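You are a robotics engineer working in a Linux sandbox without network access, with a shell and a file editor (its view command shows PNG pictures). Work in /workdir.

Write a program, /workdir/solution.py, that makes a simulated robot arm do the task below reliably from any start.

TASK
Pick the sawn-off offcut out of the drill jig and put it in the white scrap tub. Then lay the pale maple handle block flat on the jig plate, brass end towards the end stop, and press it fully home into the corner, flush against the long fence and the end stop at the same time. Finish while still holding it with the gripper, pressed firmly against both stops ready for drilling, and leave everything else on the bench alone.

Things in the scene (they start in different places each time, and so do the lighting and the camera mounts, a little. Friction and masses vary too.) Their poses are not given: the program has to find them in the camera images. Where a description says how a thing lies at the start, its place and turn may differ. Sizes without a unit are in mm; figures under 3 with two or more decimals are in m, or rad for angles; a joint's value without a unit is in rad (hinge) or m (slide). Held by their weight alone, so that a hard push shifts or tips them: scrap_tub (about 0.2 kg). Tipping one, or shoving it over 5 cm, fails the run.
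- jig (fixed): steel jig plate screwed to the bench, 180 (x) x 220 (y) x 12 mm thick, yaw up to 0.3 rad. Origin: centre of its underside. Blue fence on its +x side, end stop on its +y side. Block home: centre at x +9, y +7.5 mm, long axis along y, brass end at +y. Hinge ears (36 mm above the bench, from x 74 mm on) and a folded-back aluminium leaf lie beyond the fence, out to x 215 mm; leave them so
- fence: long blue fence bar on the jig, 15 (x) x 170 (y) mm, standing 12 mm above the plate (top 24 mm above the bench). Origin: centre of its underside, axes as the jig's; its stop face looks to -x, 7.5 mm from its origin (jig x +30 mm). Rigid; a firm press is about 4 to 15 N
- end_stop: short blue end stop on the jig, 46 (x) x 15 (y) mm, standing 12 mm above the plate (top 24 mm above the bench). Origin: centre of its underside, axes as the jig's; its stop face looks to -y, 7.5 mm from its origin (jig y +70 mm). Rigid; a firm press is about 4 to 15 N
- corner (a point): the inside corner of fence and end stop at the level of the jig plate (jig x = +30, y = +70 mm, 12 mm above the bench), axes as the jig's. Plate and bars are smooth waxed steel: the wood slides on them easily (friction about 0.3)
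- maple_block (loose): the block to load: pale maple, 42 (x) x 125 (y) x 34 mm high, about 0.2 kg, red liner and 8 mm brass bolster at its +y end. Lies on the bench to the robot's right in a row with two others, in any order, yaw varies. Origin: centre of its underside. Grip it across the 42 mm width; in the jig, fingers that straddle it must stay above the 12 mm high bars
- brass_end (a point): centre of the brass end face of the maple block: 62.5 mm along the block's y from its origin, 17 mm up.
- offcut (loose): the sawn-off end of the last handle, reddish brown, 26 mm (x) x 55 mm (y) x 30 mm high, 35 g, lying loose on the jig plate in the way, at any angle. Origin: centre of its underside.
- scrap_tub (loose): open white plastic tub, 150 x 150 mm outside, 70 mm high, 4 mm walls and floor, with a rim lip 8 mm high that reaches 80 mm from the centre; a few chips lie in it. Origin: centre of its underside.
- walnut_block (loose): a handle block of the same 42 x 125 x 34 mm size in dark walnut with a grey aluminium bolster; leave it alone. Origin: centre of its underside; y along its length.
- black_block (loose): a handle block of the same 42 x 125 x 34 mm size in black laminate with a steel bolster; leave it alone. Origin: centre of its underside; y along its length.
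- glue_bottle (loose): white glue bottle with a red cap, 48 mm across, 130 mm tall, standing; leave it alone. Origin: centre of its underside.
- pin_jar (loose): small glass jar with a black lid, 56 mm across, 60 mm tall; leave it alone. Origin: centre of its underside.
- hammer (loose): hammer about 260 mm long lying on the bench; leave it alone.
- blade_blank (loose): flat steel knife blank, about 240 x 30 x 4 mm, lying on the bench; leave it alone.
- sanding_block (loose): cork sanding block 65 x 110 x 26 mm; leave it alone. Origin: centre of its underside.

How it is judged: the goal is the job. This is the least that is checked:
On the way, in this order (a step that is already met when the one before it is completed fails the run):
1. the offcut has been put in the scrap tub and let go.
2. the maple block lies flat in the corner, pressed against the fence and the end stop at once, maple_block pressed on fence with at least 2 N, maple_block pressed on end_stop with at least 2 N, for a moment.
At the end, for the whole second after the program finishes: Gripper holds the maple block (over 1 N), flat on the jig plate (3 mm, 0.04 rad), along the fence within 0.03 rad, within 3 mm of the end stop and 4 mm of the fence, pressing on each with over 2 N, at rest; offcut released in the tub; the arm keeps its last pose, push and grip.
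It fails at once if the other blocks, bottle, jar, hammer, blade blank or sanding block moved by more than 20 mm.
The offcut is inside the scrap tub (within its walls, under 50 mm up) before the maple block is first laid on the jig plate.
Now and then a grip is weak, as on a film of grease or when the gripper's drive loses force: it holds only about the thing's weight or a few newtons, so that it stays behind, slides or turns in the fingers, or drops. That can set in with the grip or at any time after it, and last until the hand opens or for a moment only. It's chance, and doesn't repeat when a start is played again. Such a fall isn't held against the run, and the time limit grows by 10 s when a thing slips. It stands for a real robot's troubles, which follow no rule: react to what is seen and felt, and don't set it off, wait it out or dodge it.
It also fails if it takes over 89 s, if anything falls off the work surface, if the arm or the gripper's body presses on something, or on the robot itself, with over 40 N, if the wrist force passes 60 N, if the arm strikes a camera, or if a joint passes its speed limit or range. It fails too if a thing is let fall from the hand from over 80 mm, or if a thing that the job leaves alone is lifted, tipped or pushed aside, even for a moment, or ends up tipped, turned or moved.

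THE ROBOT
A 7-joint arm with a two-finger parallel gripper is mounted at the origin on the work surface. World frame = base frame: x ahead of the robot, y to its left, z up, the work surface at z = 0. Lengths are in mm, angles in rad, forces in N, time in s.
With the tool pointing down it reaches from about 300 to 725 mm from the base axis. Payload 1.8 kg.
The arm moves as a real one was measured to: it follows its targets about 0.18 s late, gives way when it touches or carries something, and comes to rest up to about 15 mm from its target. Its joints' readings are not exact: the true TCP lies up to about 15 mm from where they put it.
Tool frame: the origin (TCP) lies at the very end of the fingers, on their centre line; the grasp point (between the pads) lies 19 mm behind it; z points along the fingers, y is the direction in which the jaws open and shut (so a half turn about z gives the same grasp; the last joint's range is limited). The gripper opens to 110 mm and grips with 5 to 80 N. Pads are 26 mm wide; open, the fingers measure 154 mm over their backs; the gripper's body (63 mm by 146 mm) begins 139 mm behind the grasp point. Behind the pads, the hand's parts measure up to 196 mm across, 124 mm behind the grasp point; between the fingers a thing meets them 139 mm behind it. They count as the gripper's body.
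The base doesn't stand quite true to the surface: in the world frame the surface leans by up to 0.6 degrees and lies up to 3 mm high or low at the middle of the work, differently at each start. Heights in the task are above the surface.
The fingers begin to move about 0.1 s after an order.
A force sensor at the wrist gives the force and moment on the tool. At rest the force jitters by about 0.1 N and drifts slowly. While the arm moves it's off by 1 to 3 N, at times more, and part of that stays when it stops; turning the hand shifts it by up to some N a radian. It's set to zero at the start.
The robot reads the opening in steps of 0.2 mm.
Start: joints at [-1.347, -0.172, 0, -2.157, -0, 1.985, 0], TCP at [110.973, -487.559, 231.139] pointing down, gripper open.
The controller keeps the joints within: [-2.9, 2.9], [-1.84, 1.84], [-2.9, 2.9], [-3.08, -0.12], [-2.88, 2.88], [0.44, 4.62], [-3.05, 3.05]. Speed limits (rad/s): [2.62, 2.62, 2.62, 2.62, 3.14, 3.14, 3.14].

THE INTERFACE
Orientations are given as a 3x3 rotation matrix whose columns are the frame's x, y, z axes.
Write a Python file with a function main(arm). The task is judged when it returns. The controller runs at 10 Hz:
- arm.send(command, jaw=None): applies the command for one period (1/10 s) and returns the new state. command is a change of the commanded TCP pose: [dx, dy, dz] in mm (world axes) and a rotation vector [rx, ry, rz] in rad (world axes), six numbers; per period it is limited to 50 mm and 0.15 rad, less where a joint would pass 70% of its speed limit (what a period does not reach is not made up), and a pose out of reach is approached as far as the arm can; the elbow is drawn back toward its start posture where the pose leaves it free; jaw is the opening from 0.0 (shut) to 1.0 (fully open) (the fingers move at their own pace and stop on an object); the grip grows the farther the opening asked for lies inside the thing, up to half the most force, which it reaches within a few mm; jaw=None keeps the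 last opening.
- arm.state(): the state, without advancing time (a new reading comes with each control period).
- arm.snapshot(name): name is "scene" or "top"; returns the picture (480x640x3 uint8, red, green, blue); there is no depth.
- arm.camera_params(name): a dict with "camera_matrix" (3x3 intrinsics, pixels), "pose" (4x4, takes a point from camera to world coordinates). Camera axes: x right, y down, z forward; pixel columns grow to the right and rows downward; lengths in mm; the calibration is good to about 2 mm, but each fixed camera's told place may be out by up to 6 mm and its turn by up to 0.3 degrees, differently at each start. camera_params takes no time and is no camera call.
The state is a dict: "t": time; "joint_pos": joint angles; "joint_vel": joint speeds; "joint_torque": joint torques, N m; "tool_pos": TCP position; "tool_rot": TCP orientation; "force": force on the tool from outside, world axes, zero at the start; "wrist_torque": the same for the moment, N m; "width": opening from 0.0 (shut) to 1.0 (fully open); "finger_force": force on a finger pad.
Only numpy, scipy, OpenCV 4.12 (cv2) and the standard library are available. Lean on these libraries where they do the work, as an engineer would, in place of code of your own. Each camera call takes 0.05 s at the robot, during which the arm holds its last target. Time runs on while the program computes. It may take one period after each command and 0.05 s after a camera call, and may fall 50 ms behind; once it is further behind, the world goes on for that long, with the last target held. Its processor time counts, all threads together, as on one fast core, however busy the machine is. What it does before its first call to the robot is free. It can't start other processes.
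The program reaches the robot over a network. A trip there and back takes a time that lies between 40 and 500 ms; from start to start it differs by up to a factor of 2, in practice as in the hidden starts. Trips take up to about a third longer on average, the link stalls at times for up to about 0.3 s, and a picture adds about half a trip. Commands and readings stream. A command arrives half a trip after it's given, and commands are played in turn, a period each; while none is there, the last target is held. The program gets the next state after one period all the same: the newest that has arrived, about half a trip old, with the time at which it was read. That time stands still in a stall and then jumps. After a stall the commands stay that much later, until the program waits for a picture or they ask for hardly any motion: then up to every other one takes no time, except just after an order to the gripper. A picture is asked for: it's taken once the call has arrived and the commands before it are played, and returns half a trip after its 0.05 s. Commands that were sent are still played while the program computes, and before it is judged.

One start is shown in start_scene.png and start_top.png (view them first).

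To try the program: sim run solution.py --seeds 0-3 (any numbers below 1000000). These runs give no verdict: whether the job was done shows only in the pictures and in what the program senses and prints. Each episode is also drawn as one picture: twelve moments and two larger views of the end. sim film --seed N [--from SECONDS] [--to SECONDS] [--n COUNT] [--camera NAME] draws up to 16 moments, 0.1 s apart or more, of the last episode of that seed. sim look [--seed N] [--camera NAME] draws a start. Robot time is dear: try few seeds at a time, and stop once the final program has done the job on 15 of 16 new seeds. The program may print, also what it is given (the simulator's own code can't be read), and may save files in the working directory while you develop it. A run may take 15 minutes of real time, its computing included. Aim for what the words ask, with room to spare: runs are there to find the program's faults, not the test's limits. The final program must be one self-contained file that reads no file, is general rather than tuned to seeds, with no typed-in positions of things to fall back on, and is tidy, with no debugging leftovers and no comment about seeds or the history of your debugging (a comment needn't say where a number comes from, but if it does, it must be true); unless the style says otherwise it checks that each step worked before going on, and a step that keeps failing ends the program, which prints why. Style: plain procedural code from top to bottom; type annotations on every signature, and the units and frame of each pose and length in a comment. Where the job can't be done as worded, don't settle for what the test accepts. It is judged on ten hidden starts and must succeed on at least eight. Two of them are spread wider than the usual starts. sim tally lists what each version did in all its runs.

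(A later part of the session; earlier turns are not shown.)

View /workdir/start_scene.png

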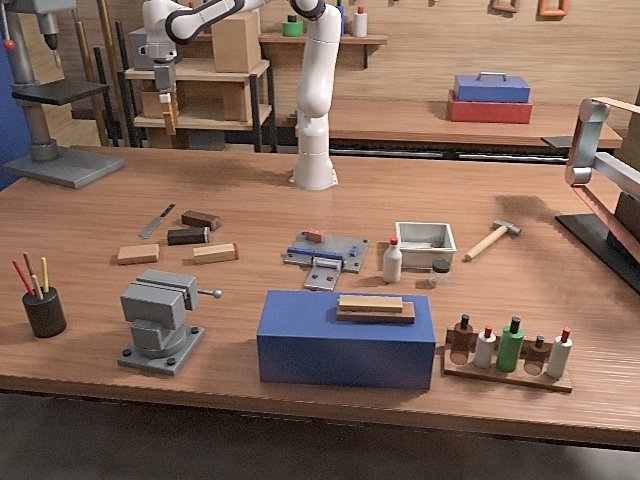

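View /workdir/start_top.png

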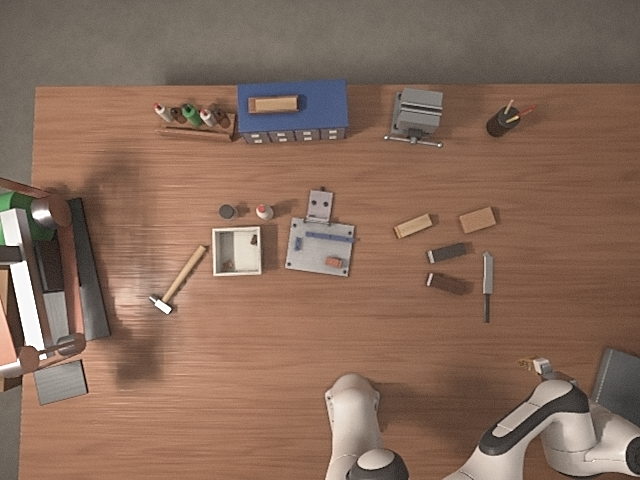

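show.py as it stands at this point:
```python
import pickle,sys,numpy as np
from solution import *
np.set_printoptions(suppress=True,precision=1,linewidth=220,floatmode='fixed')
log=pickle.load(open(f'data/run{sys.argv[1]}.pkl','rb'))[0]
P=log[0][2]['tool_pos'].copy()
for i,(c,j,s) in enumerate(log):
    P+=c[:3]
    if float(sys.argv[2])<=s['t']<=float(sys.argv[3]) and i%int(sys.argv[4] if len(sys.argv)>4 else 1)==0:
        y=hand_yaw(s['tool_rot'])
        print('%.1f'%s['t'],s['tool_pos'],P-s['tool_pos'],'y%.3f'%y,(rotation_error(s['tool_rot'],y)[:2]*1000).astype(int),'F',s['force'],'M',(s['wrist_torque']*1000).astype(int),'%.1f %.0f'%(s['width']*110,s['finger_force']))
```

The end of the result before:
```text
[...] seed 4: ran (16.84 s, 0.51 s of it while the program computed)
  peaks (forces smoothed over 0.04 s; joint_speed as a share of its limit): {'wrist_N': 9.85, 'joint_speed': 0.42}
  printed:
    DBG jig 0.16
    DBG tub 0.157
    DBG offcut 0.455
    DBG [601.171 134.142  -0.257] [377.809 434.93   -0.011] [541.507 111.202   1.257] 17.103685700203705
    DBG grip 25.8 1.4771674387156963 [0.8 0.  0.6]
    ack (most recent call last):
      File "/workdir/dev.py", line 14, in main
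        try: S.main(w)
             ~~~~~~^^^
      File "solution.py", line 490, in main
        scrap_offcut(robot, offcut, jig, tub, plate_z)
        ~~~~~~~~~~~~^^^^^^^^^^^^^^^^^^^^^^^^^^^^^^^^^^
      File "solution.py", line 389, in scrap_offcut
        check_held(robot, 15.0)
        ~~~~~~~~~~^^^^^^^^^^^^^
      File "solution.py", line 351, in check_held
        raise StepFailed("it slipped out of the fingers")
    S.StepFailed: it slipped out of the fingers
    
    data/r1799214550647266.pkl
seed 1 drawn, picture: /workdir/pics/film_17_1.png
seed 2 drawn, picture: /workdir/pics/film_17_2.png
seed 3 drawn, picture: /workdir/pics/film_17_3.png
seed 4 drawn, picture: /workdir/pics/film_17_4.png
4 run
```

```bash
cd /workdir; python3 show.py 3 37.5 50 1; python3 show.py 2 29 37 2;  python3 show.py 4 12 17 2
```

View /workdir/pics/film_17_3.png

```text
37.6 [461.8  88.5  41.8] [ 1.1  1.0 -5.8] y0.050 [-1 -1] F [ 0.5  0.0 -2.4] M [ -22 -121    0] 39.6 40
37.7 [461.7  88.3  40.6] [ 1.4  1.3 -6.4] y0.049 [-1 -1] F [ 0.5 -0.6 -2.1] M [ -14 -114    2] 39.6 40
37.8 [461.7  88.3  39.2] [ 1.1  1.2 -6.7] y0.048 [-2  0] F [ 0.3 -0.2 -2.4] M [ -22 -114    0] 39.6 40
37.9 [461.7  88.4  37.3] [ 1.0  1.0 -6.7] y0.048 [-2  0] F [-0.4 -0.3 -2.3] M [ -18 -109    1] 39.6 40
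38.0 [461.8  88.6  35.6] [ 1.1  0.7 -6.8] y0.047 [-2  0] F [ 0.1  0.3 -2.7] M [ -16 -112    2] 39.6 40
38.0 [461.8  88.8  33.6] [ 1.2  0.3 -6.6] y0.047 [-3  0] F [ 0.4 -0.3 -2.1] M [ -23 -124   -2] 39.6 40
38.2 [461.6  89.0  31.4] [ 1.5 -0.0 -6.2] y0.047 [-3  0] F [-0.0 -0.5 -2.5] M [ -22 -111    8] 39.6 40
38.2 [461.6  89.1  29.9] [ 1.5 -0.4 -6.5] y0.047 [-3 -1] F [-0.1 -0.2 -2.0] M [ -21 -113   -2] 39.6 40
38.4 [461.7  89.2  28.0] [ 1.5 -0.7 -6.4] y0.047 [-4 -1] F [-0.4 -0.0 -2.5] M [ -19 -115    0] 39.6 40
38.4 [461.8  89.3  26.5] [ 1.4 -1.0 -6.7] y0.047 [-4  0] F [-0.8 -0.4 -1.1] M [-48 -18   7] 39.6 40
38.6 [462.6  89.3  26.2] [ 0.6 -1.3 -8.2] y0.047 [-4  1] F [-0.4 -0.8  1.0] M [59 90 27] 39.6 40
38.7 [463.1  89.4  26.2] [ -0.3  -1.6 -10.0] y0.047 [-4  3] F [-0.6 -0.6  1.3] M [ 49 118  26] 39.6 40
38.7 [463.5  89.5  26.1] [ -1.1  -1.9 -11.7] y0.047 [-5  4] F [-1.2 -0.3  2.1] M [ 58 220  13] 39.6 40
38.9 [463.9  89.6  26.1] [  0.0  -1.3 -10.1] y0.047 [-5  6] F [-1.5 -0.6  3.8] M [ 44 342  12] 39.6 40
39.0 [464.1  89.6  26.0] [ 1.4 -1.3 -8.4] y0.046 [-5  7] F [-2.2 -0.5  5.1] M [ 32 446  16] 39.6 40
39.1 [464.2  89.6  26.0] [ 1.9 -1.4 -7.3] y0.046 [-5  7] F [-2.2 -0.5  6.5] M [ 12 558  22] 39.6 40
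39.2 [464.2  89.6  26.0] [ 1.7 -1.6 -7.3] y0.046 [-5  7] F [-2.2 -0.7  6.7] M [-53 524  19] 39.6 40
39.3 [464.2  89.6  26.0] [ 1.4 -1.9 -8.0] y0.046 [-4  7] F [-2.1 -0.6  6.8] M [-31 547   5] 39.6 40
39.4 [464.2  89.6  26.0] [ 2.2 -1.5 -7.3] y0.047 [-4  7] F [-1.7 -0.3  6.3] M [ 32 351  -7] 39.6 40
39.5 [464.2  89.6  26.0] [ 3.6 -1.3 -6.1] y0.047 [-4  7] F [-1.4 -0.2  5.9] M [ 76 267 -16] 39.6 40
39.6 [464.2  89.6  26.0] [ 4.7 -1.3 -5.2] y0.047 [-3  7] F [-1.1 -0.2  5.7] M [106 157 -23] 39.6 40
39.7 [464.2  89.6  26.0] [ 5.1 -1.4 -4.9] y0.047 [-3  7] F [-1.0 -0.2  5.1] M [ 91 113 -21] 39.6 40
39.8 [464.3  89.6  26.0] [ 5.1 -1.6 -5.5] y0.048 [-3  8] F [-0.8 -0.3  3.5] M [ 95  58 -11] 39.6 40
39.9 [464.4  89.6  26.1] [ 5.6 -1.5 -5.8] y0.049 [-2  8] F [-1.3 -0.3  3.0] M [ 83 197  21] 39.6 40
40.0 [464.6  89.7  26.1] [ 6.4 -1.4 -5.7] y0.049 [-2  8] F [-1.5 -0.5  3.2] M [ 87 254  26] 39.6 40
40.1 [465.0  89.7  26.1] [ 6.9 -1.4 -5.2] y0.049 [-2  8] F [-1.5 -0.5  3.3] M [101 275  25] 39.6 40
40.2 [465.6  89.8  26.1] [ 6.9 -1.5 -4.7] y0.050 [-2  9] F [-1.7 -0.9  3.5] M [ 90 293  24] 39.6 40
40.3 [466.5  89.9  26.1] [ 6.2 -1.8 -4.8] y0.050 [-2  9] F [-1.5  0.0  3.4] M [ 88 286  22] 39.6 40
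40.4 [467.5  90.1  26.1] [ 5.7 -2.0 -5.0] y0.050 [-2  8] F [-1.5 -0.6  2.9] M [ 86 264  24] 39.6 40
40.5 [468.3  90.2  26.1] [ 5.7 -2.1 -5.2] y0.049 [-1  7] F [-1.2 -0.7  2.9] M [102 247  33] 39.6 40
40.5 [468.8  90.2  26.2] [ 6.1 -2.1 -5.1] y0.049 [-1  5] F [-1.7 -0.7  3.1] M [108 274  27] 39.6 40
40.7 [469.3  90.2  26.2] [ 6.3 -2.2 -4.8] y0.049 [-1  3] F [-1.4 -0.5  3.4] M [109 289  22] 39.6 40
40.7 [469.7  90.2  26.2] [ 6.2 -2.3 -4.6] y0.049 [0 2] F [-1.8 -0.3  3.3] M [107 270  20] 39.6 40
40.8 [470.4  90.3  26.3] [ 6.0 -2.4 -4.6] y0.049 [0 1] F [-1.3  0.1  3.6] M [115 267  27] 39.6 40
41.0 [471.4  90.3  26.3] [ 5.6 -2.5 -4.6] y0.048 [0 0] F [-1.1 -0.4  3.0] M [136 243  29] 39.6 40
41.1 [472.0  90.4  26.3] [ 6.0 -2.5 -4.6] y0.048 [0 0] F [-1.5 -0.3  2.9] M [134 250  27] 39.6 40
41.2 [472.6  90.4  26.3] [ 6.2 -2.6 -4.6] y0.048 [0 0] F [-1.1 -0.5  2.9] M [153 241  33] 39.6 40
41.3 [473.0  90.4  26.4] [ 6.3 -2.6 -4.5] y0.048 [0 0] F [-1.1 -0.5  2.8] M [148 245  25] 39.6 40
41.4 [473.6  90.4  26.4] [ 6.2 -2.7 -4.5] y0.048 [0 0] F [-1.0 -0.8  2.5] M [153 242  25] 39.6 40
41.5 [474.4  90.4  26.4] [ 6.1 -2.8 -4.6] y0.048 [0 0] F [-1.3 -0.7  2.6] M [159 236  24] 39.6 40
41.6 [475.2  90.4  26.4] [ 6.1 -2.8 -4.6] y0.047 [0 0] F [-1.0  0.0  2.7] M [162 224  30] 39.6 40
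41.7 [475.8  90.4  26.4] [ 6.3 -2.8 -4.6] y0.047 [0 0] F [-1.3 -0.1  2.6] M [166 235  31] 39.6 40
41.8 [476.3  90.5  26.4] [ 6.4 -2.8 -4.5] y0.047 [0 0] F [-1.3 -0.6  2.7] M [165 238  24] 39.6 40
41.9 [477.0  90.5  26.4] [ 6.2 -2.9 -4.5] y0.047 [0 0] F [-1.2 -0.6  2.8] M [153 249  27] 39.6 40
42.0 [477.6  90.5  26.4] [ 6.2 -2.9 -4.5] y0.047 [0 0] F [-1.2 -0.2  3.0] M [157 233  30] 39.6 40
42.0 [478.3  90.5  26.4] [ 6.3 -2.9 -4.4] y0.047 [0 0] F [-1.4 -0.5  2.8] M [157 226  31] 39.6 40
42.1 [479.0  90.5  26.4] [ 6.3 -2.9 -4.4] y0.047 [0 0] F [-0.9 -0.2  2.5] M [153 219  26] 39.6 40
42.3 [479.6  90.5  26.4] [ 6.4 -2.9 -4.5] y0.047 [0 0] F [-1.5 -0.4  2.5] M [154 235  27] 39.6 40
42.4 [480.2  90.5  26.4] [ 6.4 -2.9 -4.5] y0.046 [0 0] F [-1.5 -0.1  2.6] M [167 224  33] 39.6 40
42.5 [480.8  90.5  26.5] [ 6.3 -2.9 -4.5] y0.046 [0 0] F [-1.0 -0.2  2.2] M [163 227  23] 39.6 40
42.6 [481.6  90.5  26.5] [ 6.3 -2.9 -4.5] y0.046 [0 0] F [-1.2 -0.1  2.7] M [154 233  33] 39.6 40
42.7 [482.3  90.5  26.5] [ 6.3 -2.9 -4.5] y0.046 [0 0] F [-1.3 -0.2  3.0] M [147 228  29] 39.6 40
42.8 [482.8  90.5  26.5] [ 6.5 -2.9 -4.4] y0.046 [0 0] F [-1.0 -0.3  2.8] M [156 225  26] 39.6 40
42.9 [483.4  90.5  26.5] [ 6.6 -2.9 -4.3] y0.046 [0 0] F [-1.2 -0.3  2.2] M [146 231  33] 39.6 40
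43.0 [484.1  90.6  26.5] [ 6.4 -2.9 -4.5] y0.045 [0 0] F [-1.2 -0.2  2.5] M [149 233  31] 39.6 40
43.1 [484.8  90.6  26.5] [ 6.3 -2.9 -4.6] y0.045 [0 0] F [-1.7 -0.4  2.1] M [146 223  28] 39.6 40
43.2 [485.5  90.6  26.5] [ 6.3 -2.9 -4.7] y0.045 [0 0] F [-1.0 -0.2  2.9] M [131 221  30] 39.6 40
43.3 [486.1  90.7  26.5] [ 6.4 -2.9 -4.6] y0.045 [0 0] F [-1.0 -0.3  2.9] M [133 226  34] 39.6 40
43.4 [486.7  90.7  26.5] [ 6.6 -2.9 -4.3] y0.045 [0 0] F [-1.5 -0.6  2.7] M [136 233  30] 39.6 40
43.5 [487.4  90.7  26.6] [ 6.5 -2.9 -4.3] y0.045 [0 0] F [-1.5 -0.6  3.0] M [137 233  27] 39.6 40
43.6 [488.0  90.8  26.6] [ 6.3 -3.0 -4.4] y0.045 [0 0] F [-0.9 -0.1  2.6] M [132 225  31] 39.6 40
43.7 [488.6  90.8  26.6] [ 6.4 -3.0 -4.5] y0.044 [0 0] F [-1.1 -0.7  2.5] M [138 217  29] 39.6 40
43.8 [489.4  90.9  26.6] [ 6.5 -3.0 -4.6] y0.044 [0 0] F [-1.5 -0.4  2.6] M [145 221  28] 39.6 40
43.9 [490.0  90.9  26.6] [ 6.6 -3.0 -4.4] y0.044 [0 0] F [-1.5 -0.3  2.4] M [142 220  31] 39.6 40
43.9 [490.4  91.0  26.6] [ 6.6 -3.1 -4.4] y0.044 [0 0] F [-1.4 -0.5  2.4] M [132 229  34] 39.6 40
44.1 [491.2  91.0  26.6] [ 6.4 -3.1 -4.5] y0.044 [0 0] F [-1.5 -0.1  2.4] M [143 228  31] 39.6 40
44.1 [491.8  91.1  26.6] [ 6.4 -3.2 -4.6] y0.044 [0 0] F [-1.2 -0.1  2.5] M [142 224  32] 39.6 40
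44.2 [492.5  91.1  26.6] [ 6.5 -3.2 -4.7] y0.044 [0 0] F [-1.4 -0.2  2.6] M [140 223  29] 39.6 40
44.4 [493.1  91.1  26.6] [ 6.6 -3.2 -4.6] y0.044 [0 0] F [-1.8 -0.1  3.9] M [161 457  56] 39.6 40
44.4 [493.1  91.1  26.7] [ 7.1 -3.2 -4.2] y0.044 [1 0] F [-1.6 -0.4  2.8] M [104 364  57] 39.6 40
44.6 [493.2  91.1  26.7] [ 7.5 -3.2 -4.1] y0.044 [ 1 -2] F [-2.1 -0.3  3.0] M [105 465  70] 39.6 40
44.7 [493.2  91.1  26.7] [ 7.9 -3.2 -4.3] y0.044 [ 1 -3] F [-2.2 -0.4  2.9] M [110 544  93] 39.6 40
44.8 [493.2  91.0  26.7] [ 8.4 -3.1 -4.4] y0.044 [ 2 -4] F [-2.2 -0.5  2.8] M [ 72 548  90] 39.6 40
44.9 [493.3  91.0  26.8] [ 9.0 -3.1 -4.4] y0.044 [ 2 -5] F [-2.5 -0.4  3.0] M [ 96 621 103] 39.6 40
45.0 [493.3  91.0  26.8] [ 9.5 -3.0 -4.2] y0.044 [ 2 -5] F [-2.9 -0.4  3.2] M [ 97 696 109] 39.6 40
45.1 [493.3  91.0  26.8] [ 9.8 -3.0 -3.9] y0.044 [ 2 -5] F [-3.0 -0.4  3.3] M [107 767  95] 39.6 40
45.1 [493.3  91.0  26.8] [10.0 -3.0 -3.9] y0.045 [ 2 -5] F [-3.1 -0.3  3.2] M [131 840  80] 39.6 40
45.3 [493.3  91.0  26.8] [10.4 -3.0 -3.9] y0.045 [ 2 -5] F [-3.2 -0.3  3.2] M [152 874  51] 39.6 40
45.4 [493.3  91.0  26.8] [10.9 -3.0 -3.9] y0.045 [ 2 -5] F [-3.2 -0.1  3.2] M [170 883  32] 39.6 40
45.5 [493.3  91.0  26.8] [11.3 -2.9 -3.8] y0.045 [ 2 -5] F [-3.2 -0.1  3.2] M [194 895  13] 39.6 40
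45.6 [493.4  91.0  26.8] [11.7 -2.9 -3.6] y0.046 [ 2 -5] F [-3.4  0.0  3.1] M [211 906  -8] 39.6 40
45.7 [493.4  91.0  26.8] [12.0 -2.9 -3.5] y0.046 [ 2 -5] F [-3.5  0.1  3.2] M [238 952 -24] 39.6 40
45.8 [493.4  91.0  26.8] [12.2 -2.9 -3.5] y0.046 [ 2 -5] F [-3.6  0.0  3.1] M [251 998 -48] 39.6 40
29.1 [ 553.6 -210.7   66.9] [ -0.0  -2.8 -13.9] y0.295 [-14   0] F [ 0.9 -2.2 -0.3] M [-66 -78   8] 0.4 0
29.3 [ 553.7 -210.9   50.5] [-0.2 -4.2  0.3] y0.293 [-17  -5] F [-0.0 -0.4 -0.4] M [-70 -73  -6] 0.4 0
29.5 [ 554.4 -211.0   50.4] [-1.1 -4.9 -4.1] y0.294 [-15  -4] F [-0.1 -0.1  0.3] M [-55 -73   2] 0.4 0
29.7 [ 556.4 -212.1   50.8] [-3.9 -3.7 -8.9] y0.288 [-10   0] F [-0.3 -0.4  0.5] M [-60 -76   5] 0.4 0
29.9 [ 556.8 -212.5   49.3] [ -6.3  -4.0 -11.8] y0.284 [-6  4] F [-0.4 -0.5 -0.3] M [-45 -63   6] 0.4 0
30.1 [ 554.9 -212.5   45.9] [ -4.4  -4.5 -12.8] y0.283 [-4  3] F [ 0.4 -0.2  0.2] M [-29 -50  -3] 0.4 0
30.2 [ 553.1 -213.0   41.9] [ -2.1  -3.9 -13.2] y0.282 [0 1] F [0.0 0.3 0.3] M [-21 -51   3] 0.4 0
30.5 [ 552.5 -213.2   37.1] [ -1.3  -3.9 -12.7] y0.282 [0 0] F [-0.3 -0.5 -0.1] M [-13 -56   0] 0.4 0
30.6 [ 552.8 -213.3   33.8] [ -1.0  -3.8 -13.8] y0.282 [0 0] F [-2.4  0.6  6.7] M [325 629  17] 0.4 4
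30.6 [ 552.8 -213.3   33.8] [-1.0 -3.8 -4.2] y0.282 [0 0] F [-2.4  0.6  6.7] M [325 629  17] 0.4 4
31.1 [ 552.8 -213.4   33.8] [-1.1 -3.7 11.3] y0.283 [2 0] F [-1.6  1.1  6.4] M [475 525  17] 0.4 3
31.2 [ 552.9 -213.6   34.0] [-0.9 -3.1 13.5] y0.283 [2 0] F [-0.7  0.7  4.0] M [410 279   3] 0.4 2
31.5 [ 553.2 -215.6   36.2] [0.1 1.5 9.9] y0.280 [4 3] F [ 0.3 -0.7 -0.4] M [-19 -58   4] 0.4 0
31.6 [ 553.7 -216.9   41.3] [-0.1  3.4  4.5] y0.279 [6 6] F [ 0.4 -0.3  0.9] M [  5 -59   3] 29.5 0
31.9 [ 553.9 -216.7   42.5] [-0.3  3.2  3.3] y0.279 [7 6] F [ 0.1  0.0 -0.1] M [-12 -47   0] 67.2 0
32.1 [ 554.4 -215.4   42.5] [-1.1  3.4  5.2] y0.282 [7 6] F [-0.2  0.3 -0.2] M [  6 -43   1] 67.9 0
32.3 [ 554.5 -215.0   42.5] [-1.7  3.1  0.8] y0.282 [7 6] F [-0.1 -0.1 -0.1] M [ -5 -50  -2] 67.9 0
32.5 [ 553.6 -214.5   42.3] [-0.9  2.5 -3.4] y0.283 [5 3] F [-0.4  0.1 -0.0] M [ -5 -58   0] 67.9 0
32.6 [ 552.6 -213.8   42.1] [ 0.8  2.4 -7.5] y0.283 [4 0] F [-0.3 -0.5  0.1] M [  2 -61   5] 67.9 0
32.8 [ 552.5 -213.7   41.8] [  1.2   2.1 -11.7] y0.283 [4 0] F [-0.6  0.2  0.3] M [-10 -62  -2] 67.9 0
33.1 [ 551.0 -213.1   38.5] [  3.4   1.5 -12.7] y0.283 [ 2 -5] F [-0.1 -0.4  0.1] M [-18 -74   6] 67.9 0
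33.3 [ 548.8 -212.2   33.7] [  7.8   0.0 -12.4] y0.283 [  0 -12] F [ 0.2 -0.4  0.2] M [-15 -92  -2] 67.9 0
33.5 [ 547.7 -211.7   29.5] [ 11.1  -1.5 -12.6] y0.283 [ -2 -16] F [ 0.2 -0.3  0.4] M [-20 -89  -3] 67.9 0
33.6 [ 549.0 -212.1   25.9] [ 11.3  -1.3 -13.4] y0.283 [ -1 -13] F [-0.4  0.1  0.2] M [-18 -86  -2] 67.9 0
33.9 [ 551.8 -213.0   21.0] [  9.0  -0.6 -10.5] y0.283 [ 0 -6] F [-1.0 -0.3 -0.2] M [-19 -90   7] 67.9 0
34.1 [ 553.6 -213.5   16.5] [ 6.9 -0.1 -6.2] y0.282 [ 0 -2] F [ 0.6 -0.1  0.7] M [-20 -70   0] 67.9 0
34.3 [ 554.5 -213.6   13.0] [ 6.0  0.0 -2.7] y0.281 [0 0] F [ 0.6 -0.3  0.0] M [-12 -70   7] 67.9 0
34.5 [ 554.7 -213.8   12.4] [ 5.8  0.2 -2.1] y0.280 [0 0] F [ 0.1 -0.2  0.1] M [-20 -62   2] 66.4 0
34.6 [ 554.9 -213.9   12.4] [ 5.6  0.3 -2.1] y0.279 [0 1] F [-0.3 -0.1  0.6] M [ 4 53 -2] 39.6 40
34.9 [ 554.9 -213.9   12.4] [ 5.6  0.3 -2.1] y0.279 [0 1] F [-0.3 -0.1  0.5] M [ 0 53 -3] 39.6 40
35.1 [ 554.9 -213.9   12.4] [5.6 0.3 6.3] y0.279 [0 1] F [-0.4 -0.0  0.4] M [15 37  0] 39.6 40
35.3 [ 555.1 -213.6   12.4] [ 5.4  0.1 27.4] y0.281 [1 1] F [ 0.2 -0.6 -1.6] M [-42 -36  10] 39.6 40
35.4 [ 557.5 -212.4   14.6] [ 3.0 -1.2 49.3] y0.285 [2 1] F [-0.5  1.2 -2.3] M [ 20 -67  -3] 39.6 40
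35.7 [ 560.6 -213.6   32.2] [-0.1 -0.0 47.4] y0.285 [3 0] F [ 0.5  0.8 -3.1] M [-11 -90  -2] 39.6 40
35.9 [ 561.8 -214.8   58.4] [-1.3  1.3 23.3] y0.284 [6 2] F [ 0.9  0.6 -0.1] M [ -1 -73   6] 39.6 40
36.0 [ 561.3 -214.8   74.0] [-0.8  1.2  7.8] y0.284 [7 4] F [-0.5  0.2 -0.9] M [  0 -52   0] 39.6 40
36.2 [ 560.5 -214.4   76.2] [1.4 4.1 5.5] y0.285 [7 3] F [-0.1 -0.0 -1.7] M [ 10 -49   3] 39.6 40
36.5 [ 560.3 -214.3   76.1] [11.0 29.2  5.6] y0.285 [7 2] F [-0.3 -0.5 -2.0] M [-21 -42   5] 39.6 40
36.7 [ 562.4 -208.6   76.1] [22.5 68.1  5.6] y0.274 [7 2] F [-0.5 -1.6 -0.8] M [-194   -1    7] 39.6 40
36.9 [ 571.9 -181.0   76.1] [24.5 93.4  5.6] y0.203 [6 2] F [ 0.7 -1.1 -2.4] M [-196  -24    4] 39.6 40
12.1 [538.8 110.4  49.7] [-2.6  3.5 -9.3] y1.258 [0 2] F [ 0.8 -0.0 -0.1] M [ 12 -53  -1] 70.1 0
12.3 [538.2 110.3  47.8] [ -1.0   3.8 -11.9] y1.257 [0 3] F [ 0.4 -0.3 -0.2] M [  9 -48   4] 70.1 0
12.5 [538.5 110.5  43.9] [ -0.0   4.0 -12.4] y1.257 [0 3] F [ 0.9 -0.6  0.1] M [ 18 -54   3] 70.1 0
12.7 [538.5 110.6  38.9] [  0.8   4.0 -10.7] y1.257 [0 2] F [0.5 0.2 0.1] M [  6 -53   3] 70.1 0
12.9 [538.6 110.7  34.2] [ 1.8  4.1 -6.2] y1.257 [0 0] F [ 0.6 -0.3  0.3] M [ 12 -53  -1] 70.1 0
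13.1 [538.7 110.7  30.7] [ 2.3  4.2 -2.7] y1.257 [0 0] F [ 0.7 -0.1 -0.3] M [ 15 -58   0] 70.1 0
13.3 [538.8 110.7  30.0] [ 2.2  4.2 -2.1] y1.257 [0 0] F [0.7 0.2 0.8] M [ 17 -56  -2] 70.1 0
13.5 [538.9 110.7  30.0] [ 2.1  4.2 -2.1] y1.257 [0 0] F [ 0.6 -0.0  1.4] M [ 15 -16   6] 23.7 40
13.7 [538.9 110.7  30.0] [ 2.1  4.2 -2.1] y1.257 [0 0] F [ 0.7 -0.0  0.4] M [ -7 -43   3] 25.4 4
13.9 [538.9 110.7  30.0] [ 2.1  4.2 -2.0] y1.257 [0 0] F [0.8 0.0 0.6] M [  5 -32   0] 25.8 1
14.1 [538.9 110.7  30.0] [ 2.1  4.2 10.4] y1.257 [0 0] F [0.7 0.1 0.6] M [  4 -48  -1] 25.8 1
14.3 [538.8 111.2  30.0] [ 2.2  3.7 43.9] y1.258 [0 0] F [ 0.5 -0.2 -0.3] M [-60 -35   1] 25.8 1
14.5 [541.7 114.7  36.7] [-0.7  0.2 81.0] y1.264 [1 4] F [ 0.8 -1.0 -0.0] M [ 15 -39   5] 25.6 1
14.7 [545.1 114.7  66.3] [-4.1  0.2 91.6] y1.264 [3 4] F [ 0.8  1.2 -2.5] M [ 27 -81   0] 3.3 0
14.9 [547.0 113.7 112.5] [-6.1  1.2 69.4] y1.263 [6 9] F [ 2.3 -0.2 -2.0] M [ 15 -59  -1] 0.4 0
```

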